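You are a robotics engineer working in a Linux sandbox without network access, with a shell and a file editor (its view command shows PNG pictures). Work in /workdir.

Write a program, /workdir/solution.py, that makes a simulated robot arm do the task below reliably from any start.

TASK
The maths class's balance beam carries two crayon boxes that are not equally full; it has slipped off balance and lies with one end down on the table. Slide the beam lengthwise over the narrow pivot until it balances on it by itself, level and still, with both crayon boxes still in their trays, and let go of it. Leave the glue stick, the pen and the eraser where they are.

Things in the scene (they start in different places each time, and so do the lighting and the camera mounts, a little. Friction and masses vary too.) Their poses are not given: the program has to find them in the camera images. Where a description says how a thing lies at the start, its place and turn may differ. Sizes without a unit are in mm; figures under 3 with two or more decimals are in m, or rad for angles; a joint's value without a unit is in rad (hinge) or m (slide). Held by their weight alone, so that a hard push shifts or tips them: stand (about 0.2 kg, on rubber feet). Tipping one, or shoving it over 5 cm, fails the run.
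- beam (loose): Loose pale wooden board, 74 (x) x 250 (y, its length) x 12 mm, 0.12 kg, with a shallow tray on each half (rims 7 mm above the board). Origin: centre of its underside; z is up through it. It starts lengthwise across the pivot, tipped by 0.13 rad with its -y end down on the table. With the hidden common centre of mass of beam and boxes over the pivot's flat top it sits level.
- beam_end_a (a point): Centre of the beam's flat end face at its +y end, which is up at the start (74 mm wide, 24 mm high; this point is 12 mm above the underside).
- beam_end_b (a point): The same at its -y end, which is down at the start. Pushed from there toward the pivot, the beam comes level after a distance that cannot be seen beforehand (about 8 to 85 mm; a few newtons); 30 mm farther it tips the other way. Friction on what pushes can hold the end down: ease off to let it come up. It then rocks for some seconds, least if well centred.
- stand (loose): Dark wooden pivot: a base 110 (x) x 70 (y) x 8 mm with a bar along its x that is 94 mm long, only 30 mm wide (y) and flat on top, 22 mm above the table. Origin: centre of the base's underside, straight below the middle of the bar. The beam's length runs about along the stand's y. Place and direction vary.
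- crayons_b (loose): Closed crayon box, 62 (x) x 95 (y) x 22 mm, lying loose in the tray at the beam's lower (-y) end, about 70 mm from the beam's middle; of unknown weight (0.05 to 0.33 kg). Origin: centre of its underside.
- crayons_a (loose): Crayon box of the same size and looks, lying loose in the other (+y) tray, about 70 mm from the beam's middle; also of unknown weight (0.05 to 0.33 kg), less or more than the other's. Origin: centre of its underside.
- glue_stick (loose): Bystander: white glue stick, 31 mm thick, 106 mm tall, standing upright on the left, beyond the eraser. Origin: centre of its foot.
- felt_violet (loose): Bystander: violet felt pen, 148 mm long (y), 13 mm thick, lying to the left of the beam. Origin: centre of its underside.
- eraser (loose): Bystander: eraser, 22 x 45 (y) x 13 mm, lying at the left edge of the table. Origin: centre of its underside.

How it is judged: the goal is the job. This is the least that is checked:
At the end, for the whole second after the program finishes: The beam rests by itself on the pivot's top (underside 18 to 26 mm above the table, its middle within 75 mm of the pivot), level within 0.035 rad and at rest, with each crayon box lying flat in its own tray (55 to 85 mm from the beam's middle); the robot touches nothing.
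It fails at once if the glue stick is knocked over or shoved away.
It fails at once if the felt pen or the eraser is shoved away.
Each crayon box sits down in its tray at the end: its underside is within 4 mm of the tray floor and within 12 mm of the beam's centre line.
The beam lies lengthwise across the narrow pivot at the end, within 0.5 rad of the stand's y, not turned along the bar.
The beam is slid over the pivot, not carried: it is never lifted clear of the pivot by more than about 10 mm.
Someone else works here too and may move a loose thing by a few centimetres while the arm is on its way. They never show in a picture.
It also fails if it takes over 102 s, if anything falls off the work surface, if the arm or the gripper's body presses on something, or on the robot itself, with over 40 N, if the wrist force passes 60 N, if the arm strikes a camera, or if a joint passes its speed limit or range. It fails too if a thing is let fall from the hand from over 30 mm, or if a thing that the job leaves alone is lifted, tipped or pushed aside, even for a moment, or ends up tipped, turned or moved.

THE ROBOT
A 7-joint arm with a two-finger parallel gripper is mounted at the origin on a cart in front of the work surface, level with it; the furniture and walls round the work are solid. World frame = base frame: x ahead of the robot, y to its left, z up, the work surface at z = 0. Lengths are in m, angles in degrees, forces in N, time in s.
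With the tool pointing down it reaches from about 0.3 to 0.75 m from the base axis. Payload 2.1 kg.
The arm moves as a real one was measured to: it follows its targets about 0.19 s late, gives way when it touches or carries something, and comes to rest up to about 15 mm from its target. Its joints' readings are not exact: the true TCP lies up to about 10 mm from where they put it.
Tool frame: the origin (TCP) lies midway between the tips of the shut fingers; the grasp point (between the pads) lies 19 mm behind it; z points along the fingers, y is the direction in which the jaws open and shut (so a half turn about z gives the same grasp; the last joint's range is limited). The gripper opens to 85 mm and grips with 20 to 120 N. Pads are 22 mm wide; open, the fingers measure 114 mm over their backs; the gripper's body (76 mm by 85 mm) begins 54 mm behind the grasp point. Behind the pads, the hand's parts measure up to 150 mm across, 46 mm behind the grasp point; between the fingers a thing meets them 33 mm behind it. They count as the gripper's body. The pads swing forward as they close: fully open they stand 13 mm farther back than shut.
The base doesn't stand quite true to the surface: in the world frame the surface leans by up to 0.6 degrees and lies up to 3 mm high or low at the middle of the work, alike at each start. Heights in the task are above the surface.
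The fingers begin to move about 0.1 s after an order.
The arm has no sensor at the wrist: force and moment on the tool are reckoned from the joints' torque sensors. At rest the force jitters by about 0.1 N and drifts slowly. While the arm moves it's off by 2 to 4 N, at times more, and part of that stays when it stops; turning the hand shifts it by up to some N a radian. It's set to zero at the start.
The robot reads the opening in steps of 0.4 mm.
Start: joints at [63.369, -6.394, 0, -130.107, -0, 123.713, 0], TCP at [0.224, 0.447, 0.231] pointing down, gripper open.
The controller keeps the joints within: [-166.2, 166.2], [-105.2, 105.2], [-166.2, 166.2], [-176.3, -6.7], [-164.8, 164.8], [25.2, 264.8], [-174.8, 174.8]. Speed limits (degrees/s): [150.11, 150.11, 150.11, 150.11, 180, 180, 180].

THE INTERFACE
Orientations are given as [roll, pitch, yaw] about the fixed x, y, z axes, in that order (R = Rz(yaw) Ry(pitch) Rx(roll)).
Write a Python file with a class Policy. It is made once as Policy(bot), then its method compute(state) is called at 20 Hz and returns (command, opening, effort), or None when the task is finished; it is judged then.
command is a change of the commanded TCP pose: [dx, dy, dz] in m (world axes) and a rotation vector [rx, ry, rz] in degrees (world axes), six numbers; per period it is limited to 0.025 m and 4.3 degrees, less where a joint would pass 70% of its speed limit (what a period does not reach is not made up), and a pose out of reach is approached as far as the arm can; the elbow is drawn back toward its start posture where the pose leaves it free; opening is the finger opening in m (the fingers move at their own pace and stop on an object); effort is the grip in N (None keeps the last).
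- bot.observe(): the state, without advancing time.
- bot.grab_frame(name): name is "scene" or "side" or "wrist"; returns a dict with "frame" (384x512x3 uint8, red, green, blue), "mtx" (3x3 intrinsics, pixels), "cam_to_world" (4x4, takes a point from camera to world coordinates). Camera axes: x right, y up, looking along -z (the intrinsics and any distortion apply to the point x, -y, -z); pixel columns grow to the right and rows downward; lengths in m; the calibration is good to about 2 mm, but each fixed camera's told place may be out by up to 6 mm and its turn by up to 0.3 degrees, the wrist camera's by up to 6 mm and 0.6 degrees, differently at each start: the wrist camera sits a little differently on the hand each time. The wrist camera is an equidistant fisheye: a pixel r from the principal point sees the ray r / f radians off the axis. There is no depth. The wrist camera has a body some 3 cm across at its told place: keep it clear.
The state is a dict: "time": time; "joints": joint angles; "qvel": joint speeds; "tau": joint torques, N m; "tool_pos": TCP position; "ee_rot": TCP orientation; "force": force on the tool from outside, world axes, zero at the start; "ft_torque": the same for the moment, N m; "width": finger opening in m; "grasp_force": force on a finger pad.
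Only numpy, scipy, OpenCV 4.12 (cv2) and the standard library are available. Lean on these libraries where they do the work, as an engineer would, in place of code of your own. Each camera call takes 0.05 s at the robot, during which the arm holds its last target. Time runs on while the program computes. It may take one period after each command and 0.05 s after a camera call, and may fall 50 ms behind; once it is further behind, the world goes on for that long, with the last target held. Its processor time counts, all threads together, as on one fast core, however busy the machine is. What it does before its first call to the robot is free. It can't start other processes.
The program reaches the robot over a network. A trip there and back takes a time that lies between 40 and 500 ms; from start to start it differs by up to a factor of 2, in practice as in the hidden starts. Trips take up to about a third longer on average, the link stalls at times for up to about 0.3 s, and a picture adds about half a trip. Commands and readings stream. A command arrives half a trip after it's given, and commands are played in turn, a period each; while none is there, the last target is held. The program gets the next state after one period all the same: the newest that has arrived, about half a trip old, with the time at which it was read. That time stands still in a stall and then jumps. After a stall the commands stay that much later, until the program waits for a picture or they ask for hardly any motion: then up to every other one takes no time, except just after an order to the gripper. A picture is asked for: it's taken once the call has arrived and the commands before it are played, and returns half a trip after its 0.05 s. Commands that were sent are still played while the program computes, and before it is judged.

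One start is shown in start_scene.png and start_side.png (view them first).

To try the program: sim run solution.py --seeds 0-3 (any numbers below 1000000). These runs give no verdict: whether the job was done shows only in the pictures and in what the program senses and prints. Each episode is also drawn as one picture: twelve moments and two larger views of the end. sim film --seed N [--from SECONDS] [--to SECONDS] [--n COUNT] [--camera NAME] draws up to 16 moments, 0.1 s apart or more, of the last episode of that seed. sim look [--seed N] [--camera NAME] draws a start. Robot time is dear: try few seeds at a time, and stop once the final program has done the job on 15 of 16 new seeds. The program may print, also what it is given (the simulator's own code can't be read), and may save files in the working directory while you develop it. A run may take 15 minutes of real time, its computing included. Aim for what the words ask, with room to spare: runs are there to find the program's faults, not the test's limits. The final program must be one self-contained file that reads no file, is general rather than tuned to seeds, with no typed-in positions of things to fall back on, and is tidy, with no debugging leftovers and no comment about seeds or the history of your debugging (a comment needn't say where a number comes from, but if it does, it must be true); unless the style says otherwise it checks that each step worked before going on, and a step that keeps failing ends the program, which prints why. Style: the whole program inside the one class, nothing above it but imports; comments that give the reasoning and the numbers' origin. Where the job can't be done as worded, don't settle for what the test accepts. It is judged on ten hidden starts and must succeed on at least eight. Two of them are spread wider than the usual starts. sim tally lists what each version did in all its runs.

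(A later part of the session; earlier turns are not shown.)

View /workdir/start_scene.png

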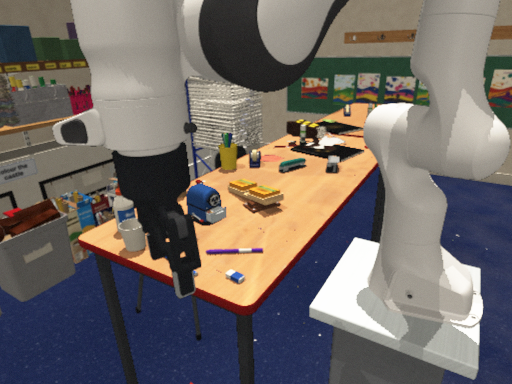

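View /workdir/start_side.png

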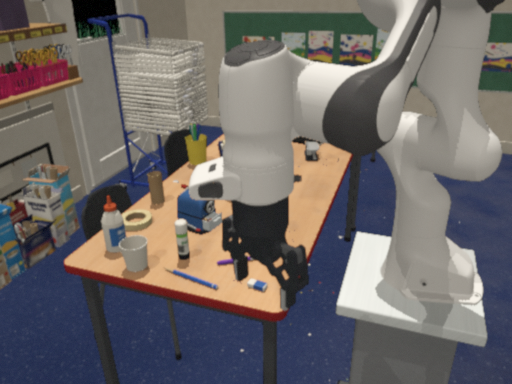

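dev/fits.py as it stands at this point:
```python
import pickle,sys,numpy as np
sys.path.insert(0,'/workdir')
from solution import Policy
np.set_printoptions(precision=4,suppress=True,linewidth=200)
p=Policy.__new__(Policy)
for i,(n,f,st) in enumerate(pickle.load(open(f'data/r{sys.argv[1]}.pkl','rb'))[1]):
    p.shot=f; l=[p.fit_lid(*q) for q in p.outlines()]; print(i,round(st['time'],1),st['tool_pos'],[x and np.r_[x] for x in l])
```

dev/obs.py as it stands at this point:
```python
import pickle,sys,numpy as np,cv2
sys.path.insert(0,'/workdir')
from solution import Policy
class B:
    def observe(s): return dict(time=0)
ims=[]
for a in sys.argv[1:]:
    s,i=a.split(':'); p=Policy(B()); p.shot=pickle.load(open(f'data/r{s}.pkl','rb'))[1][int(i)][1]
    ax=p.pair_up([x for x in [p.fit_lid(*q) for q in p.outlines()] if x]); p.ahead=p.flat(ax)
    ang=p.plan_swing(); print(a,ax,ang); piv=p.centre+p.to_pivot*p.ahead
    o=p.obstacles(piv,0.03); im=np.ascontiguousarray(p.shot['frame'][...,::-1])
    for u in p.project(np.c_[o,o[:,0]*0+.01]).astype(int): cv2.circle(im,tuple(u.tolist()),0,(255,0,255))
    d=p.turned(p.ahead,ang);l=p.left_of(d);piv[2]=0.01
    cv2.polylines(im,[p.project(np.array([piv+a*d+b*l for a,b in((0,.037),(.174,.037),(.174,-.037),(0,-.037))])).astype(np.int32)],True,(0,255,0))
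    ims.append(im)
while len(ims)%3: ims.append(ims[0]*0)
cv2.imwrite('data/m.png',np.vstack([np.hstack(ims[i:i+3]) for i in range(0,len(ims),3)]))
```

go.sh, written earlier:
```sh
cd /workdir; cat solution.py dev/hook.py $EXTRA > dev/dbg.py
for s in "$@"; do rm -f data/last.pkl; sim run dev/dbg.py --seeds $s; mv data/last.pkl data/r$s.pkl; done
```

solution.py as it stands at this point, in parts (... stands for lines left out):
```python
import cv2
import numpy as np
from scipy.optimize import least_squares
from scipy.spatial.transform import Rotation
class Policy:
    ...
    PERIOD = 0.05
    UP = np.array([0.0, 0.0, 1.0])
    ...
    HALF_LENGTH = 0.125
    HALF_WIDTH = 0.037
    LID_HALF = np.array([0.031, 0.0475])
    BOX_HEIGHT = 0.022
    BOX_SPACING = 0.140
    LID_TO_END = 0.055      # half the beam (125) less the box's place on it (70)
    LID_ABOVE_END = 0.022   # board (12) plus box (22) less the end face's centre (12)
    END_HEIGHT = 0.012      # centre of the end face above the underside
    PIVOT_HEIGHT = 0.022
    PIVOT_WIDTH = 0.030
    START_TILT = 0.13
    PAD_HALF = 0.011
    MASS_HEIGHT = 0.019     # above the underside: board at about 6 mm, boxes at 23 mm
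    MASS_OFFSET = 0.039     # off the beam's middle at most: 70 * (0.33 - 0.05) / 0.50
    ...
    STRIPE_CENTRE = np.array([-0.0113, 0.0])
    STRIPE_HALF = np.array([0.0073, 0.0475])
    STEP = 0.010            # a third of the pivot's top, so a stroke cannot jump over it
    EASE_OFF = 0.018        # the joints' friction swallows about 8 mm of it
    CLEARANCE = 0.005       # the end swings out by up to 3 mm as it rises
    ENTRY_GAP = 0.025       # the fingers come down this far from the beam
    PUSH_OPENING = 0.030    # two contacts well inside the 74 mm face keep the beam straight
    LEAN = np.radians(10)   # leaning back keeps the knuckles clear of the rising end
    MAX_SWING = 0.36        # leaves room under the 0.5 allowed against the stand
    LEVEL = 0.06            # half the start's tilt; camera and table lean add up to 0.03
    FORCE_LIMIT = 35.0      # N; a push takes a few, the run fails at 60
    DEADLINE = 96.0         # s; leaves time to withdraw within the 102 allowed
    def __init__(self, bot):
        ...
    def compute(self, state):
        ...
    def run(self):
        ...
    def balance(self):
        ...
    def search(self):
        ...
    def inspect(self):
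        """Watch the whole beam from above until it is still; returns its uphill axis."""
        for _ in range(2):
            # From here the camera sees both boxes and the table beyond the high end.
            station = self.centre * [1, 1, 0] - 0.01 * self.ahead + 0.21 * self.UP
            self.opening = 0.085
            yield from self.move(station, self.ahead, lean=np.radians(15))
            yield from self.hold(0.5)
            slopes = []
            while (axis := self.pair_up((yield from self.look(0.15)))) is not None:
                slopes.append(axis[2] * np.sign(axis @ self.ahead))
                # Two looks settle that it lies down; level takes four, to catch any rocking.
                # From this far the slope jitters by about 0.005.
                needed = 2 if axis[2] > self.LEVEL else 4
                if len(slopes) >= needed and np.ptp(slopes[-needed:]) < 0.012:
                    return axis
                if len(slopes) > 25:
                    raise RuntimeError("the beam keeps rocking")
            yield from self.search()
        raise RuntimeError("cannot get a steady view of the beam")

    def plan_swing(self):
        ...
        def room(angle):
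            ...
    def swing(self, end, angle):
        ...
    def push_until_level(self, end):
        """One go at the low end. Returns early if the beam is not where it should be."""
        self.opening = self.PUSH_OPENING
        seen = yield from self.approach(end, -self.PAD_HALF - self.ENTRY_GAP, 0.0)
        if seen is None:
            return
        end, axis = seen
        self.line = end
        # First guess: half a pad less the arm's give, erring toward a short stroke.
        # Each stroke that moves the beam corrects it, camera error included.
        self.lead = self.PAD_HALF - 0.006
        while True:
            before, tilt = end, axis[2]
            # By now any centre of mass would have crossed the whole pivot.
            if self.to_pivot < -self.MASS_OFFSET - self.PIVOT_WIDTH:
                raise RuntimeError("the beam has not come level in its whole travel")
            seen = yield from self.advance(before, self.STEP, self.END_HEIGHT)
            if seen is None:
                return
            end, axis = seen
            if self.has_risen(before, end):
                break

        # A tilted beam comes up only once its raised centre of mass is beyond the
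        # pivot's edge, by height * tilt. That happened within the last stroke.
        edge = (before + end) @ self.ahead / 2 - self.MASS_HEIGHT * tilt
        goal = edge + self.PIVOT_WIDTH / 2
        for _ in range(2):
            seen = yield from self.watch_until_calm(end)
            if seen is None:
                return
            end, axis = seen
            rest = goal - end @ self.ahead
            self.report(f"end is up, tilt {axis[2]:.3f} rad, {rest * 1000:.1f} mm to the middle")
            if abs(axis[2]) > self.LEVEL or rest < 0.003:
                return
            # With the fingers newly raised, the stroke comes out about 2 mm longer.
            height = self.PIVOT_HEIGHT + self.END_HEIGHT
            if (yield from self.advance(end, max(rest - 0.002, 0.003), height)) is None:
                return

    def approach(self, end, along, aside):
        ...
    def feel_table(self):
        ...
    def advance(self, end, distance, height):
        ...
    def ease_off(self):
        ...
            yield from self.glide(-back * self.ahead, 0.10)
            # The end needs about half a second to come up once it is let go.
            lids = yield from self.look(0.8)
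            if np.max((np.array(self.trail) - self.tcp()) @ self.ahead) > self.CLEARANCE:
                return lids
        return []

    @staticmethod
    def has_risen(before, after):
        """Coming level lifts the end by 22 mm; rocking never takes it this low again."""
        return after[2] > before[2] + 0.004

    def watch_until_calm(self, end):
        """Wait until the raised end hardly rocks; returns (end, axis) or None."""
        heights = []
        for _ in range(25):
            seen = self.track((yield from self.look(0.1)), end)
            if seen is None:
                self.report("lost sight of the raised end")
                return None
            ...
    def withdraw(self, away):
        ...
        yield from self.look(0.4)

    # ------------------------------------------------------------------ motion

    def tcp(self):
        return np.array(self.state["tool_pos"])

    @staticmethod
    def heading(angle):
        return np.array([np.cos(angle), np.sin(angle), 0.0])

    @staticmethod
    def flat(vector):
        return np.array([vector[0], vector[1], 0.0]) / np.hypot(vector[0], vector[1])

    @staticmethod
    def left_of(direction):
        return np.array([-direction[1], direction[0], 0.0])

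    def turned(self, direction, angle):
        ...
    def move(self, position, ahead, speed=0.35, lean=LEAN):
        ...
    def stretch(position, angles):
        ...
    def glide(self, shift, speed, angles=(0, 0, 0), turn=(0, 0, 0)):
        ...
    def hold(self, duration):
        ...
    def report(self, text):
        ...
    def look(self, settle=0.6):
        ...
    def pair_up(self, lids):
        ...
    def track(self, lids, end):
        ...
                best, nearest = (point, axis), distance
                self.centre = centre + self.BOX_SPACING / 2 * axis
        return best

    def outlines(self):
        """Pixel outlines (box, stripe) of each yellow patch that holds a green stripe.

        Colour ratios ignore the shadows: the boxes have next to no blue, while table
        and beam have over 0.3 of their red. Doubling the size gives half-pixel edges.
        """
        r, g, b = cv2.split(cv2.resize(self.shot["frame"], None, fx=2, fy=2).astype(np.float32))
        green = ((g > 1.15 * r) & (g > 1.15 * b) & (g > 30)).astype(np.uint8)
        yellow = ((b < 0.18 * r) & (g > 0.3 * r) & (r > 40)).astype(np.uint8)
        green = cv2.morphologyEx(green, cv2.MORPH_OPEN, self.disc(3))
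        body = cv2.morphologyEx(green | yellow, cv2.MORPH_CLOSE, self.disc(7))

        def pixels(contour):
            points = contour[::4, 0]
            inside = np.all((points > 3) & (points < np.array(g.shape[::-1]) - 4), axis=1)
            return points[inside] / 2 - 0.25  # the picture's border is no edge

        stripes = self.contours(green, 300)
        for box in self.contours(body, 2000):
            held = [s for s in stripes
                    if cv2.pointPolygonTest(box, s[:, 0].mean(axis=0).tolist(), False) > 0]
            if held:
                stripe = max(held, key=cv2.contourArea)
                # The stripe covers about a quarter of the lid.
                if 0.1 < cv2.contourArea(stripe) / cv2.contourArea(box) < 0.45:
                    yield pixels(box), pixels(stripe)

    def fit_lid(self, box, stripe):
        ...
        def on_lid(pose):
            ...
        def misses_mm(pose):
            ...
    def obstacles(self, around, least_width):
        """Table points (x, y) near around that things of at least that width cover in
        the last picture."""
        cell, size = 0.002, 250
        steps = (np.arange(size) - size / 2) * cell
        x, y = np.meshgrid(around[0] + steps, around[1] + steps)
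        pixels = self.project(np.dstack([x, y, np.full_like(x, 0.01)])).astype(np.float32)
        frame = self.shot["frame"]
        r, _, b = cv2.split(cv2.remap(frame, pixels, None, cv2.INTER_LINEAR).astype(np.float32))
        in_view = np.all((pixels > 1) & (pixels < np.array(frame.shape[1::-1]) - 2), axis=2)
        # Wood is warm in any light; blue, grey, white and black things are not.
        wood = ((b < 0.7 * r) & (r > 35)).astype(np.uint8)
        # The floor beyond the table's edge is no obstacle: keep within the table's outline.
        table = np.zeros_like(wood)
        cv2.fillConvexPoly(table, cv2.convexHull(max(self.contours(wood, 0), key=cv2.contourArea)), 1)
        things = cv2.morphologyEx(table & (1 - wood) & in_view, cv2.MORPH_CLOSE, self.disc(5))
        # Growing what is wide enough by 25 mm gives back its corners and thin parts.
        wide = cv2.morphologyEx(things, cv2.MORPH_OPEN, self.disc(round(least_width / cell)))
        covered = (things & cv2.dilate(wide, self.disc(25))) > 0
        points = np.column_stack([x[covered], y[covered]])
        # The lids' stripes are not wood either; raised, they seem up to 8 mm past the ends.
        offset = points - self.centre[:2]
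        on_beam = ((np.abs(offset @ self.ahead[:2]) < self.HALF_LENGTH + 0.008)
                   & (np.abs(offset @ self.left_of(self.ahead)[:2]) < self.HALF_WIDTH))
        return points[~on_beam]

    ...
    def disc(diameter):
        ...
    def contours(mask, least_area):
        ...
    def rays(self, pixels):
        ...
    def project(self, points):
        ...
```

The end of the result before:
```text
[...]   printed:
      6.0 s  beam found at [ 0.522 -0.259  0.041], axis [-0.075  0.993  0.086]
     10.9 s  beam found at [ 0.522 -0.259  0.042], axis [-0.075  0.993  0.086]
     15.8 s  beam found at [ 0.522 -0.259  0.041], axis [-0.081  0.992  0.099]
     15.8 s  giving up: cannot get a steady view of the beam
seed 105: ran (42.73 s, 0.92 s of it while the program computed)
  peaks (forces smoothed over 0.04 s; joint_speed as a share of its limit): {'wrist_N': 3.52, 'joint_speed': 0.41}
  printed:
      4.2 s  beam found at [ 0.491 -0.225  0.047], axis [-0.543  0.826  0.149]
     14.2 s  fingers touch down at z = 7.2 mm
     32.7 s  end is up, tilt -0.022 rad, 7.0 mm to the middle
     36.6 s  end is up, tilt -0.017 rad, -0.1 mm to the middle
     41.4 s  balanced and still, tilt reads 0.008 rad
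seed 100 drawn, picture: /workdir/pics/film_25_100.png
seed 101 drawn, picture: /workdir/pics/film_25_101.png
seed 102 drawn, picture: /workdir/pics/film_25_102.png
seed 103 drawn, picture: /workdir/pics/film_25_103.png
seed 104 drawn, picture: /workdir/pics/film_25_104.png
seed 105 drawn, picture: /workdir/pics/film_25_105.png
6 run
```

```bash
cd /workdir; bash dev/go.sh 100 104 >/dev/null; python3 dev/fits.py 100; python3 dev/fits.py 104; python3 - <<'E'
import pickle,numpy as np,cv2,solution
np.set_printoptions(precision=3,suppress=True,linewidth=200)
ls=solution.least_squares
def spy(*a,**k):
    r=ls(*a,**k);print('   ',r.x,r.cost,np.mean(abs(r.fun)<1),r.nfev);return r
solution.least_squares=spy
p=solution.Policy.__new__(solution.Policy);rows=[]
for s,i in ((100,1),(104,0),(104,2)):
    p.shot=pickle.load(open(f'data/r{s}.pkl','rb'))[1][i][1]; im=np.ascontiguousarray(p.shot['frame'][...,::-1]); print(s,i)
    r,g,b=cv2.split(p.shot['frame'].astype(float)); raw=im.copy()
    for q in p.outlines():
        print(p.fit_lid(*q))
        for u in np.vstack(q).round().astype(int): im[u[1],u[0]]=(255,0,255)
    A=np.clip(b/(r+1)*400,0,255).astype('u1');G=np.clip((g/(r+1)-.5)*250,0,255).astype('u1')
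    rows.append(np.hstack([im,np.dstack([A]*3),np.dstack([G]*3)]))
cv2.imwrite('data/m.png',np.vstack(rows))
E
```

View /workdir/data/m.png

```text
0 4.3 [ 0.4803 -0.2264  0.2784] [array([ 0.5101, -0.4532,  0.0402, -0.0286,  0.9915,  0.1273]), array([ 0.5061, -0.3112,  0.0579, -0.0227,  0.9914,  0.1293])]
1 7.4 [ 0.51   -0.3881  0.2106] [array([ 0.5023, -0.307 ,  0.0592, -0.0246,  0.9921,  0.1227])]
2 10.4 [ 0.4816 -0.2247  0.2808] [array([ 0.5086, -0.4523,  0.0425, -0.0297,  0.9905,  0.134 ]), array([ 0.5045, -0.3109,  0.0601, -0.0294,  0.9905,  0.1344])]
3 13.6 [ 0.5034 -0.3929  0.2093] [array([ 0.5027, -0.307 ,  0.0592, -0.0275,  0.9933,  0.1118])]
4 15.4 [ 0.4822 -0.221   0.2822] [array([ 0.5085, -0.4529,  0.0418, -0.0253,  0.9914,  0.1282]), array([ 0.5044, -0.3113,  0.0608, -0.0333,  0.987 ,  0.1569])]
0 4.2 [ 0.4804 -0.2264  0.2784] [array([ 0.5256, -0.3331,  0.0375, -0.0889,  0.9869,  0.1344])]
1 5.8 [ 0.375  -0.3732  0.2801] [None, array([ 0.5172, -0.1875,  0.0468, -0.0653,  0.9964,  0.0546])]
2 8.5 [ 0.5251 -0.0032  0.2807] [array([ 0.512 , -0.1986,  0.0519, -0.0912,  0.9887,  0.1186])]
3 10.3 [0.4793 0.2223 0.2805] []
100 1
    [ 0.502 -0.307  0.059  0.025  0.123 -0.037] 18.74692695330173 0.9919354838709677 14
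    [ 0.502 -0.307  0.059  0.025  0.122 -0.037] 18.746957714234142 0.9919354838709677 11
    [ 0.502 -0.307  0.059  0.025  0.123 -0.037] 18.74692362000333 0.9919354838709677 11
(array([ 0.502, -0.307,  0.059]), array([-0.025,  0.992,  0.123]))
104 0
    [ 0.526 -0.33   0.037  0.071  0.019 -0.   ] 34.302886667460314 0.7650602409638554 15
    [ 0.526 -0.333  0.038  0.09   0.135 -0.064] 24.72950663303255 0.8072289156626506 15
    [ 0.526 -0.333  0.037  0.085  0.127 -0.015] 25.53029777875307 0.7891566265060241 13
(array([ 0.526, -0.333,  0.038]), array([-0.089,  0.987,  0.134]))
104 2
    [ 0.512 -0.199  0.052  0.092  0.119 -0.044] 14.87524806600264 0.8958333333333334 12
    [ 0.512 -0.199  0.052  0.092  0.119 -0.044] 14.875248068788508 0.8958333333333334 13
    [ 0.512 -0.199  0.052  0.092  0.119 -0.044] 14.875248062373053 0.8958333333333334 20
(array([ 0.512, -0.199,  0.052]), array([-0.091,  0.989,  0.119]))
```

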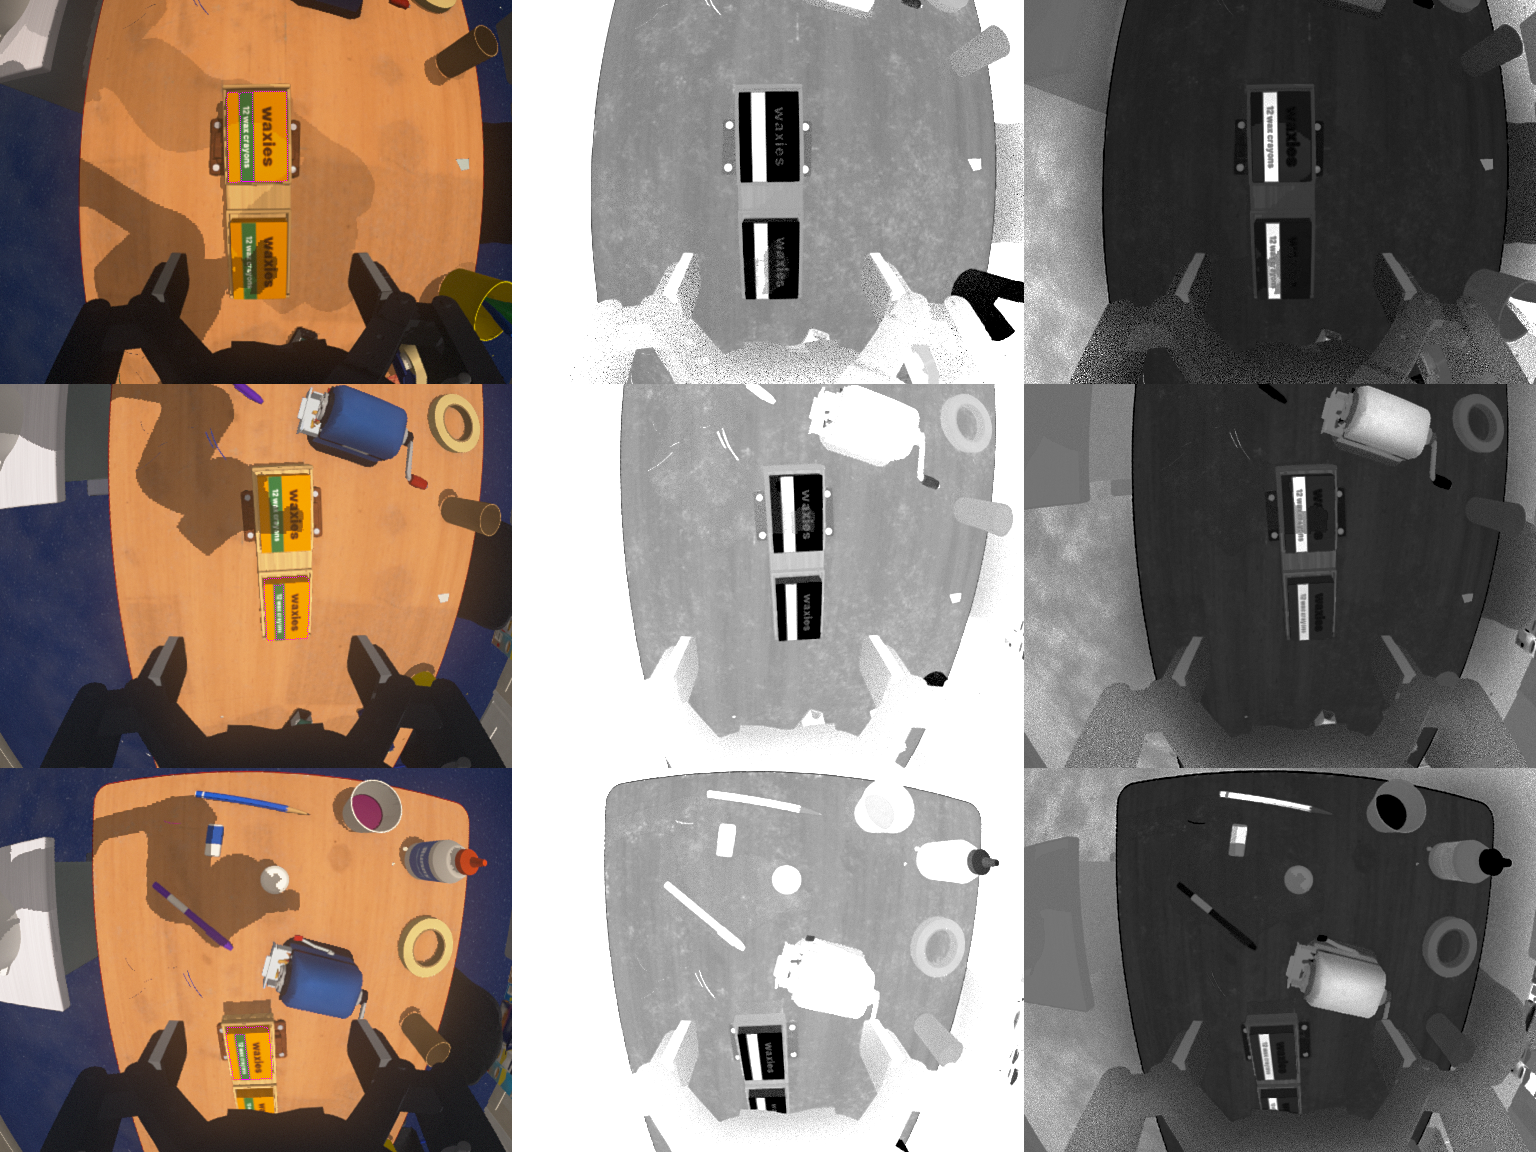

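```bash
cd /workdir; cat > dev/stats.py <<'E'
import pickle,numpy as np,cv2,glob,sys
sys.path.insert(0,'/workdir')
import solution
from scipy.spatial.transform import Rotation as R
np.set_printoptions(precision=2,suppress=True,linewidth=220)
p=solution.Policy.__new__(solution.Policy)
for fn in sorted(glob.glob('data/r*.pkl')):
    pics=pickle.load(open(fn,'rb'))[1]; acc={k:[] for k in 'YGWT'}; med=[]; known=None
    for n,f,st in pics[:8]:
        p.shot=f; im=f['frame'].astype(float); r,g,b=cv2.split(im); w=(b<.7*r)&(r>35); med.append((np.median((b/(r+1))[w]),np.median((g/(r+1))[w])))
        lids=[x for x in [p.fit_lid(*q) for q in p.outlines()] if x]
        if '100' in fn and len(lids)==1 or ('104' in fn and n and f is pics[0][1]): lids.append((lids[0][0]+0.14*lids[0][1]*(-1 if '100' in fn else 1),lids[0][1]))
        for c,a in lids:
            x=-p.left_of(p.flat(a))
            def S(xs,ys):
                P=np.array([c+u*x+v*a for u in xs for v in ys]); u=p.project(P).round().astype(int); u=u[(u[:,0]>=0)&(u[:,0]<512)&(u[:,1]>=0)&(u[:,1]<300)]; return im[u[:,1],u[:,0]]
            ys=np.linspace(-.042,.042,30)
            acc['Y'].append(S([-.025,0.001,.026],ys)); acc['G'].append(S([-.0113,-.013,-.009],[-.042,-.04,-.038,.038,.04,.042])); acc['T'].append(S([-.06,.06],ys[:10]))
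    out=fn[5:-4].ljust(5)+str(np.mean(med,0))
    for k in 'YGT':
        v=np.vstack(acc[k]);r,g,b=v.T+1
        out+=f' {k}: b/r {np.percentile(b/r,[2,50,98])} g/r {np.percentile(g/r,[2,50,98])}'+(f' b/g {np.percentile(b/g,[98])}' if k=='G' else '')
    print(out)
E
python3 dev/stats.py; python3 - <<'E'
import pickle,cv2,numpy as np
a=pickle.load(open('data/r100.pkl','rb'))[1][1][1]['frame'];b=pickle.load(open('data/r104.pkl','rb'))[1][0][1]['frame']
print(a[285,228:295:2].tolist()); print(b[135,252:320:2].tolist())
cv2.imwrite('data/m.png',cv2.resize(np.hstack([a[200:310,210:310],b[75:185,235:335]])[...,::-1],None,fx=7,fy=7,interpolation=cv2.INTER_CUBIC))
E
```

View /workdir/data/m.png

```text
r10  [0.37 0.66] Y: b/r [0.   0.01 0.01] g/r [0.57 0.59 0.69] G: b/r [1.02 1.19 1.34] g/r [0.95 2.41 2.77] b/g [1.09] T: b/r [0.34 0.38 1.1 ] g/r [0.63 0.66 1.03]
r100 [0.37 0.65] Y: b/r [0.   0.   0.06] g/r [0.58 0.62 0.69] G: b/r [0.52 0.73 0.78] g/r [1.04 1.55 1.65] b/g [0.5] T: b/r [0.34 0.38 0.41] g/r [0.63 0.66 0.69]
r104 [0.45 0.72] Y: b/r [0.   0.   0.11] g/r [0.61 0.67 0.73] G: b/r [0.7  0.74 0.9 ] g/r [1.34 1.39 1.69] b/g [0.62] T: b/r [0.35 0.43 0.79] g/r [0.6  0.7  0.89]
r11  [0.39 0.65] Y: b/r [0. 0. 0.] g/r [0.59 0.61 0.64] G: b/r [1.2  1.29 1.4 ] g/r [2.37 2.53 2.76] b/g [0.53] T: b/r [0.37 0.4  0.85] g/r [0.64 0.66 0.86]
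r17  [0.37 0.68] Y: b/r [0.   0.   0.01] g/r [0.56 0.66 0.71] G: b/r [1.08 1.15 1.28] g/r [2.2  2.45 2.72] b/g [0.52] T: b/r [0.32 0.36 0.44] g/r [0.63 0.66 0.75]
r2   [0.38 0.65] Y: b/r [0. 0. 0.] g/r [0.58 0.59 0.63] G: b/r [1.2  1.3  1.43] g/r [2.4  2.63 2.89] b/g [0.52] T: b/r [0.37 0.4  0.45] g/r [0.65 0.66 0.7 ]
r22  [0.4  0.68] Y: b/r [0.   0.   0.01] g/r [0.56 0.59 0.78] G: b/r [1.15 1.25 1.38] g/r [2.29 2.59 2.91] b/g [0.53] T: b/r [0.35 0.41 0.5 ] g/r [0.63 0.67 0.79]
r39  [0.4  0.68] Y: b/r [0.   0.   0.01] g/r [0.57 0.58 0.75] G: b/r [1.12 1.28 1.39] g/r [0.91 2.57 2.9 ] b/g [1.19] T: b/r [0.36 0.4  1.17] g/r [0.63 0.68 1.04]
r4   [0.41 0.69] Y: b/r [0.   0.   0.01] g/r [0.58 0.6  0.79] G: b/r [0.74 0.9  1.11] g/r [1.49 1.77 2.19] b/g [0.54] T: b/r [0.36 0.4  0.48] g/r [0.64 0.67 0.8 ]
r42  [0.44 0.7 ] Y: b/r [0.   0.   0.06] g/r [0.6  0.65 0.8 ] G: b/r [0.61 0.76 0.9 ] g/r [1.19 1.46 1.78] b/g [0.57] T: b/r [0.38 0.43 0.48] g/r [0.65 0.69 0.74]
r43  [0.35 0.64] Y: b/r [0.   0.   0.01] g/r [0.55 0.62 0.73] G: b/r [1.07 1.15 1.3 ] g/r [2.32 2.5  2.75] b/g [0.51] T: b/r [0.33 0.36 0.41] g/r [0.62 0.65 0.72]
r5   [0.4  0.72] Y: b/r [0.   0.   0.01] g/r [0.57 0.58 0.86] G: b/r [1.16 1.22 1.37] g/r [2.31 2.56 2.76] b/g [0.53] T: b/r [0.37 0.4  0.45] g/r [0.65 0.71 0.77]
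r8   [0.38 0.7 ] Y: b/r [0.   0.   0.01] g/r [0.54 0.56 0.87] G: b/r [1.08 1.14 1.23] g/r [2.21 2.41 2.61] b/g [0.52] T: b/r [0.33 0.38 0.45] g/r [0.62 0.68 0.83]
[[134, 86, 48], [133, 97, 55], [117, 79, 35], [155, 91, 0], [155, 89, 0], [153, 91, 0], [154, 90, 0], [143, 89, 2], [69, 75, 33], [60, 75, 38], [103, 108, 80], [108, 109, 83], [55, 59, 28], [57, 58, 29], [76, 64, 27], [120, 71, 3], [122, 72, 0], [120, 71, 6], [93, 54, 9], [61, 38, 16], [106, 57, 10], [99, 52, 14], [178, 101, 0], [221, 128, 0], [221, 127, 0], [219, 125, 0], [220, 126, 0], [221, 126, 0], [222, 129, 0], [164, 104, 36], [187, 137, 79], [172, 114, 64], [181, 116, 67], [179, 117, 66]]
[[84, 54, 29], [98, 69, 40], [152, 118, 75], [134, 104, 64], [150, 94, 21], [150, 94, 16], [149, 93, 13], [150, 92, 5], [148, 93, 8], [95, 84, 38], [70, 81, 45], [93, 99, 73], [111, 114, 91], [97, 105, 74], [72, 78, 41], [85, 83, 38], [153, 97, 20], [152, 95, 4], [154, 96, 17], [127, 78, 17], [134, 83, 22], [136, 84, 14], [128, 80, 22], [135, 85, 21], [133, 82, 22], [168, 103, 18], [246, 162, 0], [246, 165, 0], [247, 166, 0], [235, 155, 34], [245, 204, 127], [152, 91, 52], [152, 89, 50], [137, 82, 48]]
```

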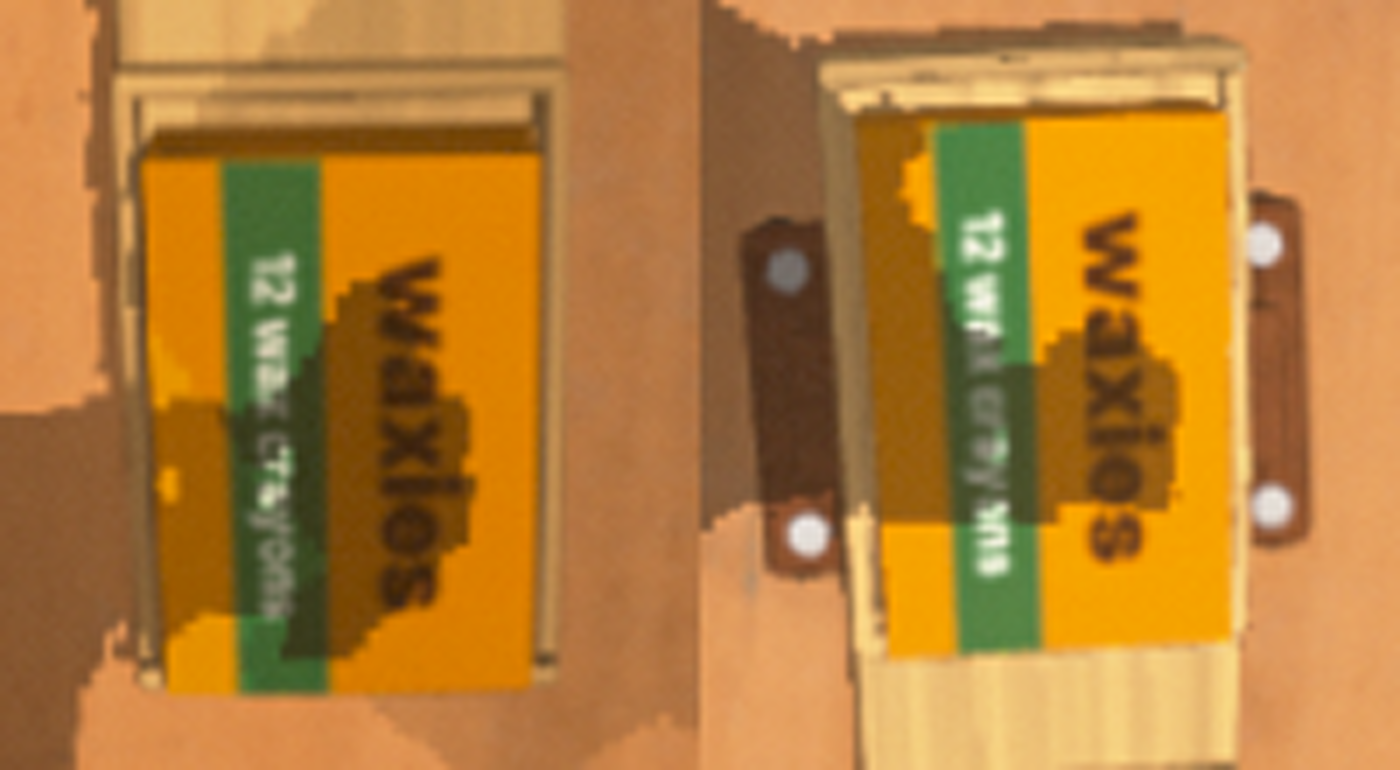

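```bash
cd /workdir; cp solution.py dev/old.py; python3 - <<'E'
s=open('solution.py').read()
def rep(a,b):
    global s
    assert s.count(a)==1,a
    s=s.replace(a,b)
a=s.index("        Colour ratios ignore the shadows"); b=s.index("        green = cv2.morphologyEx(green, cv2.MORPH_OPEN")
s=s[:a]+'''        Colour ratios ignore the shadows. Doubling the size gives half-pixel edges.
        """
        r, g, b = cv2.split(cv2.resize(self.shot["frame"], None, fx=2, fy=2).astype(np.float32))
        # Blue over red is about 0.4 for the wood, by the light, and under 0.15 for the boxes.
        wood = self.is_wood(r, b)
        wood_blue = np.median(b[wood][::50] / r[wood][::50]) if wood.any() else 0.0
        yellow = (b < 0.6 * wood_blue * r) & (g > 0.3 * r) & (r > 40)
        # Green over red is up to 0.8 for wood and box, more only where they are
        # overexposed. For the stripe it is 2.5, but glare takes it down to 1 in shadow.
        green = (g > np.interp(r, [120, 220], [0.86, 1.05]) * r) & (g > 1.15 * b) & (g > 30)
        green, yellow = green.astype(np.uint8), yellow.astype(np.uint8)
'''+s[b:]
rep('''        # Wood is warm in any light; blue, grey, white and black things are not.
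        wood = ((b < 0.7 * r) & (r > 35)).astype(np.uint8)
''','''        wood = self.is_wood(r, b).astype(np.uint8)
''')
rep('''    @staticmethod
    def disc(''','''    @staticmethod
    def is_wood(red, blue):
        """Wood is warm in any light; blue, grey, white and black things are not."""
        return (blue < 0.7 * red) & (red > 35)

    @staticmethod
    def disc(''')
rep('''        cv2.fillConvexPoly(table, cv2.convexHull(max(self.contours(wood, 0), key=cv2.contourArea)), 1)
''','''        outline = max(self.contours(wood, 0), key=cv2.contourArea)
        cv2.fillConvexPoly(table, cv2.convexHull(outline), 1)
''')
rep('''        for _ in range(2):
            # From here the camera sees both boxes and the table beyond the high end.
            station = self.centre * [1, 1, 0] - 0.01 * self.ahead + 0.21 * self.UP
''','''        # From here the camera sees both boxes and the table beyond the high end. A step
        # aside moves the hand's shadow, should that spoil the view.
        for aside in (0.0, 0.04, -0.04):
            station = (self.centre * [1, 1, 0] - 0.01 * self.ahead
                       + aside * self.left_of(self.ahead) + 0.21 * self.UP)
''')
open('solution.py','w').write(s)
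E
cat > dev/stress.py <<'E'
import pickle,numpy as np,cv2,glob,sys,importlib.util
from multiprocessing import Pool
cv2.setNumThreads(1)
def load(f):
    sp=importlib.util.spec_from_file_location('m',f);m=importlib.util.module_from_spec(sp);sp.loader.exec_module(m);return m.Policy.__new__(m.Policy)
new,old=load('solution.py'),load('dev/old.py')
def aug(im,k,gain):
    l=(im/255.)**2.2; l=((1-k)*l+k*cv2.resize(cv2.GaussianBlur(cv2.resize(l,None,fx=.125,fy=.125,interpolation=cv2.INTER_AREA),(0,0),8),(512,384)))*gain
    return (np.clip(l,0,1)**(1/2.2)*255).astype('u1')
def lids(p,f): p.shot=f; return [x for x in [p.fit_lid(*q) for q in p.outlines()] if x]
def job(fn):
    pics=pickle.load(open(fn,'rb'))[1]; out=[]
    for i in sorted(set(list(range(min(5,len(pics))))+list(range(5,len(pics),6))+[len(pics)-1])):
        f=pics[i][1]; ref=lids(new,f); o=lids(old,f); row=[len(ref),len(o)]
        d=[(x[0]-y[0])[2]*1000 for x in ref for y in o if np.linalg.norm(x[0]-y[0])<.03]
        if len(ref)<len(o): print('fewer',fn,i)
        e=0
        for k,g in ((0.03,1),(0.06,1),(0,0.4),(0,1.5)):
            l=lids(new,dict(f,frame=aug(f['frame'],k,g))); row.append(min(len(l),len(ref)))
            if f['cam_to_world'][2,3]<0.27: e=max([e]+[abs(abs(x[1][2])-abs(y[1][2])) for x in ref for y in l if np.linalg.norm(x[0]-y[0])<.03])
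        out.append(row+[np.mean(d) if d else 0,e])
    out=np.array(out); return fn,out[:,:6].sum(0),out[:,6].mean().round(2),out[:,7].max().round(3)
with Pool(4) as P:
    for r in P.map(job,sorted(glob.glob('data/r*.pkl'))): print(*r)
E
OMP_NUM_THREADS=1 python3 dev/stress.py; python3 dev/fits.py 100; python3 dev/fits.py 104; python3 dev/fits.py 42 | tail -18; python3 dev/obs.py 104:0 100:1 42:2 11:2 39:2 2:2
```

View /workdir/data/m.png

```text
data/r10.pkl [14. 14. 14. 14. 14. 14.] 1.36 0.003
data/r100.pkl [10.  8. 10. 10. 10. 10.] 3.29 0.0
data/r104.pkl [5. 3. 5. 5. 5. 5.] 5.09 0.0
data/r11.pkl [17. 17. 17. 17. 17. 17.] 1.4 0.012
data/r17.pkl [18. 18. 18. 18. 18. 18.] 1.84 0.005
data/r2.pkl [19. 19. 19. 19. 19. 19.] 1.46 0.006
data/r22.pkl [14. 14. 14. 14. 13. 14.] 1.96 0.006
data/r39.pkl [14. 14. 14. 14. 14. 14.] 1.74 0.004
data/r4.pkl [20. 20. 20. 20. 20. 20.] 1.88 0.005
data/r42.pkl [18. 18. 18. 18. 18. 18.] 3.08 0.007
data/r43.pkl [15. 15. 15. 15. 15. 15.] 2.05 0.004
data/r5.pkl [16. 16. 16. 16. 15. 16.] 1.98 0.087
data/r8.pkl [12. 12. 12. 12. 12. 12.] 1.33 0.004
0 4.3 [ 0.4803 -0.2264  0.2784] [array([ 0.5097, -0.4486,  0.0453, -0.0244,  0.9929,  0.116 ]), array([ 0.5056, -0.3088,  0.0622, -0.0253,  0.9926,  0.1186])]
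1 7.4 [ 0.51   -0.3881  0.2106] [None, array([ 0.506 , -0.446 ,  0.0447, -0.0261,  0.9906,  0.1341]), array([ 0.5025, -0.3071,  0.0617, -0.0257,  0.994 ,  0.1063])]
2 10.4 [ 0.4816 -0.2247  0.2808] [array([ 0.5084, -0.4488,  0.0466, -0.0241,  0.9922,  0.122 ]), array([ 0.5046, -0.3096,  0.0624, -0.0274,  0.9919,  0.1239])]
3 13.6 [ 0.5034 -0.3929  0.2093] [array([ 0.5066, -0.4462,  0.0441, -0.0242,  0.9927,  0.1181]), array([ 0.503 , -0.3073,  0.0621, -0.0266,  0.9933,  0.1121])]
4 15.4 [ 0.4822 -0.221   0.2822] [array([ 0.5083, -0.4495,  0.0462, -0.0277,  0.9913,  0.1288]), array([ 0.5045, -0.3095,  0.0628, -0.0247,  0.9924,  0.1203])]
0 4.2 [ 0.4804 -0.2264  0.2784] [array([ 0.5253, -0.3302,  0.0419, -0.0851,  0.9905,  0.1078]), array([ 0.5128, -0.1895,  0.0601, -0.0841,  0.9921,  0.093 ])]
1 5.8 [ 0.375  -0.3732  0.2801] [array([ 0.5251, -0.3297,  0.041 , -0.0819,  0.9911,  0.1047]), array([ 0.514 , -0.1892,  0.055 , -0.0792,  0.9926,  0.0915])]
2 8.5 [ 0.5251 -0.0032  0.2807] [None, array([ 0.5124, -0.1929,  0.0597, -0.0887,  0.9885,  0.1228])]
3 10.3 [0.4793 0.2223 0.2805] []
16 30.0 [ 0.6203 -0.3373  0.0171] [array([ 0.566 , -0.2896,  0.0615, -0.7504,  0.6609, -0.0151])]
17 30.4 [ 0.6203 -0.3373  0.0171] [array([ 0.5659, -0.2895,  0.0619, -0.7504,  0.6607, -0.0196])]
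18 33.2 [ 0.6159 -0.3303  0.0391] [array([ 0.5583, -0.2843,  0.061 , -0.749 ,  0.6624, -0.0177])]
19 33.6 [ 0.6159 -0.3303  0.0391] [array([ 0.5583, -0.2843,  0.061 , -0.7492,  0.6622, -0.0173])]
20 34.0 [ 0.6159 -0.3303  0.0391] [array([ 0.5582, -0.2843,  0.061 , -0.7491,  0.6622, -0.0187])]
21 34.4 [ 0.6159 -0.3303  0.0391] [array([ 0.5583, -0.2843,  0.061 , -0.7491,  0.6623, -0.0178])]
22 35.9 [ 0.6366 -0.3468  0.1236] [array([ 0.558 , -0.2854,  0.0603, -0.7473,  0.6638, -0.0299])]
23 39.0 [ 0.5029 -0.2397  0.1976] [array([ 0.5587, -0.2886,  0.0608, -0.7483,  0.6634, -0.0001]), array([ 0.454 , -0.1955,  0.0579, -0.7485,  0.6631,  0.0096])]
24 39.6 [ 0.5029 -0.2395  0.1975] [array([ 0.5586, -0.2886,  0.0607, -0.7476,  0.664 , -0.0121]), array([ 0.4537, -0.1955,  0.0586, -0.7485,  0.6628, -0.0209])]
25 40.0 [ 0.503  -0.2394  0.1975] [array([ 0.5586, -0.2886,  0.0607, -0.7472,  0.6645, -0.0124]), array([ 0.4537, -0.1955,  0.0586, -0.7484,  0.6627, -0.0256])]
26 40.4 [ 0.503  -0.2394  0.1975] [array([ 0.5585, -0.2885,  0.0612, -0.747 ,  0.6647, -0.0086]), array([ 0.4537, -0.1954,  0.0587, -0.7486,  0.6619, -0.0398])]
27 40.8 [ 0.503  -0.2393  0.1975] [array([ 0.5586, -0.2886,  0.0604, -0.7475,  0.6641, -0.0155]), array([ 0.4538, -0.1954,  0.0575, -0.7481,  0.6635, -0.0068])]
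28 41.2 [ 0.5031 -0.2392  0.1975] [array([ 0.5587, -0.2885,  0.0604, -0.748 ,  0.6635, -0.0159]), array([ 0.4538, -0.1954,  0.0576, -0.7486,  0.6629, -0.0141])]
29 41.7 [ 0.5031 -0.2391  0.1975] [array([ 0.5587, -0.2885,  0.0605, -0.748 ,  0.6635, -0.0163]), array([ 0.4538, -0.1953,  0.0579, -0.7482,  0.6632, -0.0154])]
30 42.1 [ 0.5031 -0.2391  0.1975] [array([ 0.5586, -0.2885,  0.0606, -0.7486,  0.6628, -0.0159]), array([ 0.4537, -0.1954,  0.0578, -0.749 ,  0.6625, -0.0106])]
31 42.5 [ 0.5032 -0.239   0.1975] [array([ 0.5586, -0.2885,  0.0606, -0.7476,  0.6639, -0.0157]), array([ 0.4537, -0.1955,  0.0583, -0.7478,  0.6637, -0.0175])]
32 43.0 [ 0.5032 -0.239   0.1975] [array([ 0.5586, -0.2885,  0.0611, -0.7467,  0.6651, -0.0052]), array([ 0.4539, -0.1956,  0.0587, -0.7486,  0.6631, -0.0053])]
33 43.4 [ 0.5032 -0.2389  0.1975] [array([ 0.5586, -0.2885,  0.0608, -0.7473,  0.6643, -0.0114]), array([ 0.454 , -0.1956,  0.0589, -0.749 ,  0.6625, -0.0059])]
  0.0 s  room beyond the pivot's edge is 129 mm, 189 mm after a swing of 0.14 rad
104:0 [-0.08813611  0.9879081   0.12755242] 0.14
100:1 [-0.02548974  0.99227157  0.1214389 ] 0.0
42:2 [-0.74031781  0.6622884   0.11534129] 0.0
  0.0 s  room beyond the pivot's edge is 135 mm, 189 mm after a swing of 0.26 rad
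11:2 [0.06572852 0.99194079 0.10832   ] 0.26
  0.0 s  room beyond the pivot's edge is 110 mm, 189 mm after a swing of 0.28 rad
39:2 [-0.28786649  0.95101939  0.11267214] 0.28
  0.0 s  room beyond the pivot's edge is 102 mm, 189 mm after a swing of 0.32 rad
2:2 [-0.00187047  0.99224562  0.12427844] 0.32000000000000006
```

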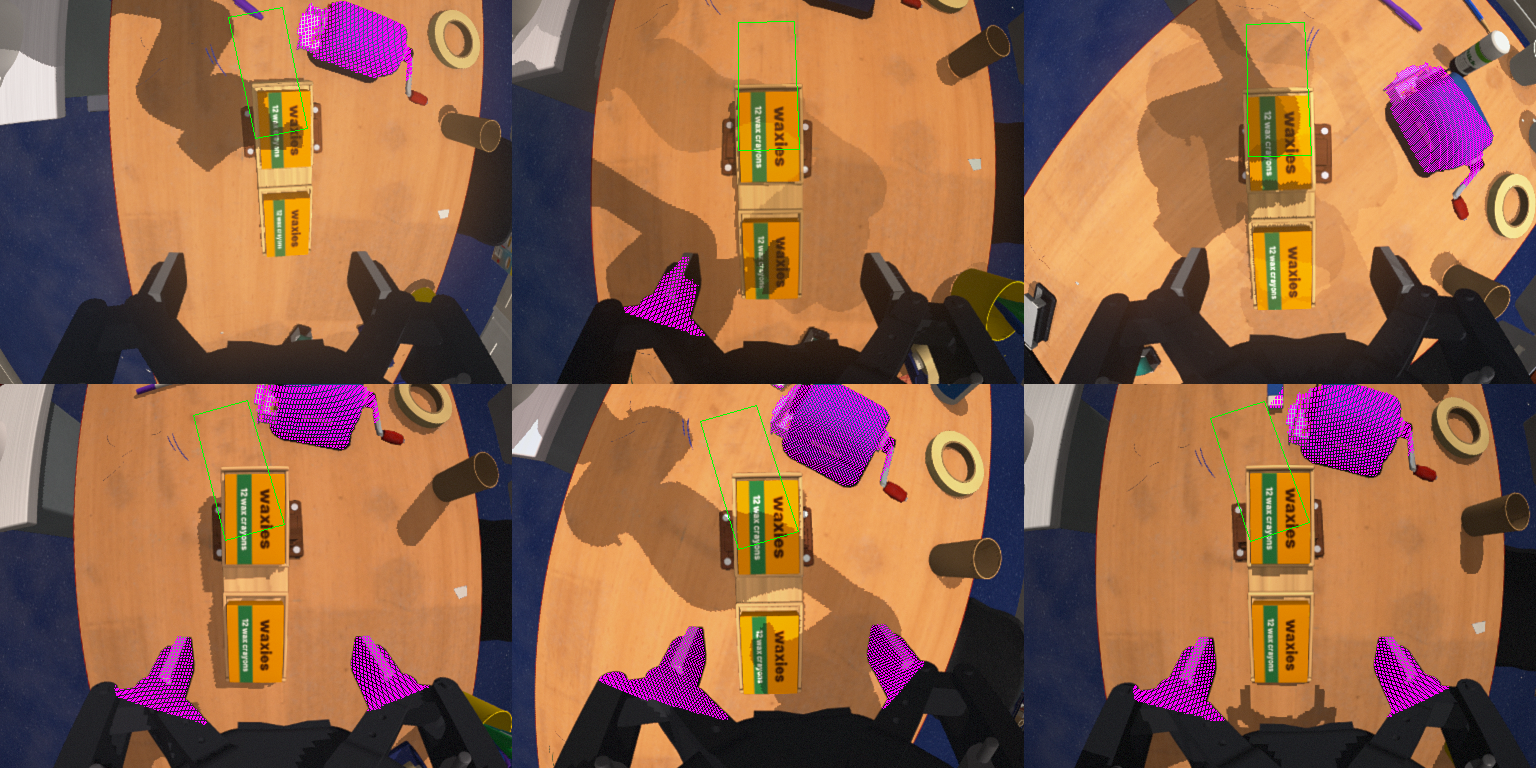

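```bash
cd /workdir; sed -i 's/& (g > 0.3 \* r) & (r > 40)/\& (g > 0.3 * r) \& (r > 30)/; s/& (g > 1.15 \* b) & (g > 30)/\& (g > 1.15 * b) \& (g > 22)/' solution.py; OMP_NUM_THREADS=1 python3 dev/stress.py; sim run solution.py --seeds 100 | grep -v stroke:; sim run solution.py --seeds 104 | grep -v stroke:
```

```text
data/r10.pkl [14. 14. 14. 14. 14. 14.] 1.36 0.003
data/r100.pkl [10.  8. 10. 10. 10. 10.] 3.29 0.0
data/r104.pkl [5. 3. 5. 5. 5. 5.] 5.09 0.0
data/r11.pkl [17. 17. 17. 17. 17. 17.] 1.4 0.012
data/r17.pkl [18. 18. 18. 18. 18. 18.] 1.84 0.005
data/r2.pkl [19. 19. 19. 19. 19. 19.] 1.46 0.006
data/r22.pkl [14. 14. 14. 14. 13. 14.] 1.96 0.006
data/r39.pkl [14. 14. 14. 14. 14. 14.] 1.74 0.004
data/r4.pkl [20. 20. 20. 20. 20. 20.] 1.88 0.005
data/r42.pkl [18. 18. 18. 18. 18. 18.] 3.08 0.007
data/r43.pkl [15. 15. 15. 15. 15. 15.] 2.05 0.004
data/r5.pkl [16. 16. 16. 16. 15. 16.] 1.98 0.087
data/r8.pkl [12. 12. 12. 12. 12. 12.] 1.33 0.004
seed 100: ran (55.08 s, 1.39 s of it while the program computed)
  peaks (forces smoothed over 0.04 s; joint_speed as a share of its limit): {'wrist_N': 6.79, 'joint_speed': 0.25}
  printed:
      4.3 s  beam found at [ 0.508 -0.379  0.054], axis [-0.029  0.992  0.12 ]
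     16.4 s  fingers touch down at z = 6.3 mm
     43.1 s  end is up, tilt -0.018 rad, 7.5 mm to the middle
     47.2 s  end is up, tilt -0.023 rad, 2.2 mm to the middle
     53.6 s  balanced and still, tilt reads 0.007 rad
seed 100 drawn, picture: /workdir/pics/film_28_100.png
1 run
seed 104: ran (56.24 s, 1.64 s of it while the program computed)
  peaks (forces smoothed over 0.04 s; joint_speed as a share of its limit): {'wrist_N': 7.67, 'joint_speed': 0.4}
  printed:
      4.2 s  beam found at [ 0.519 -0.26   0.051], axis [-0.088  0.988  0.128]
      6.0 s  room beyond the pivot's edge is 127 mm, 189 mm after a swing of 0.14 rad
     13.3 s  fingers touch down at z = 6.3 mm
     16.8 s  swung by 0.07 of 0.14 rad
     18.0 s  swung by 0.13 of 0.14 rad
     45.7 s  end is up, tilt -0.019 rad, 7.1 mm to the middle
     49.9 s  end is up, tilt -0.016 rad, -2.1 mm to the middle
     54.8 s  balanced and still, tilt reads 0.006 rad
seed 104 drawn, picture: /workdir/pics/film_29_104.png
1 run
```

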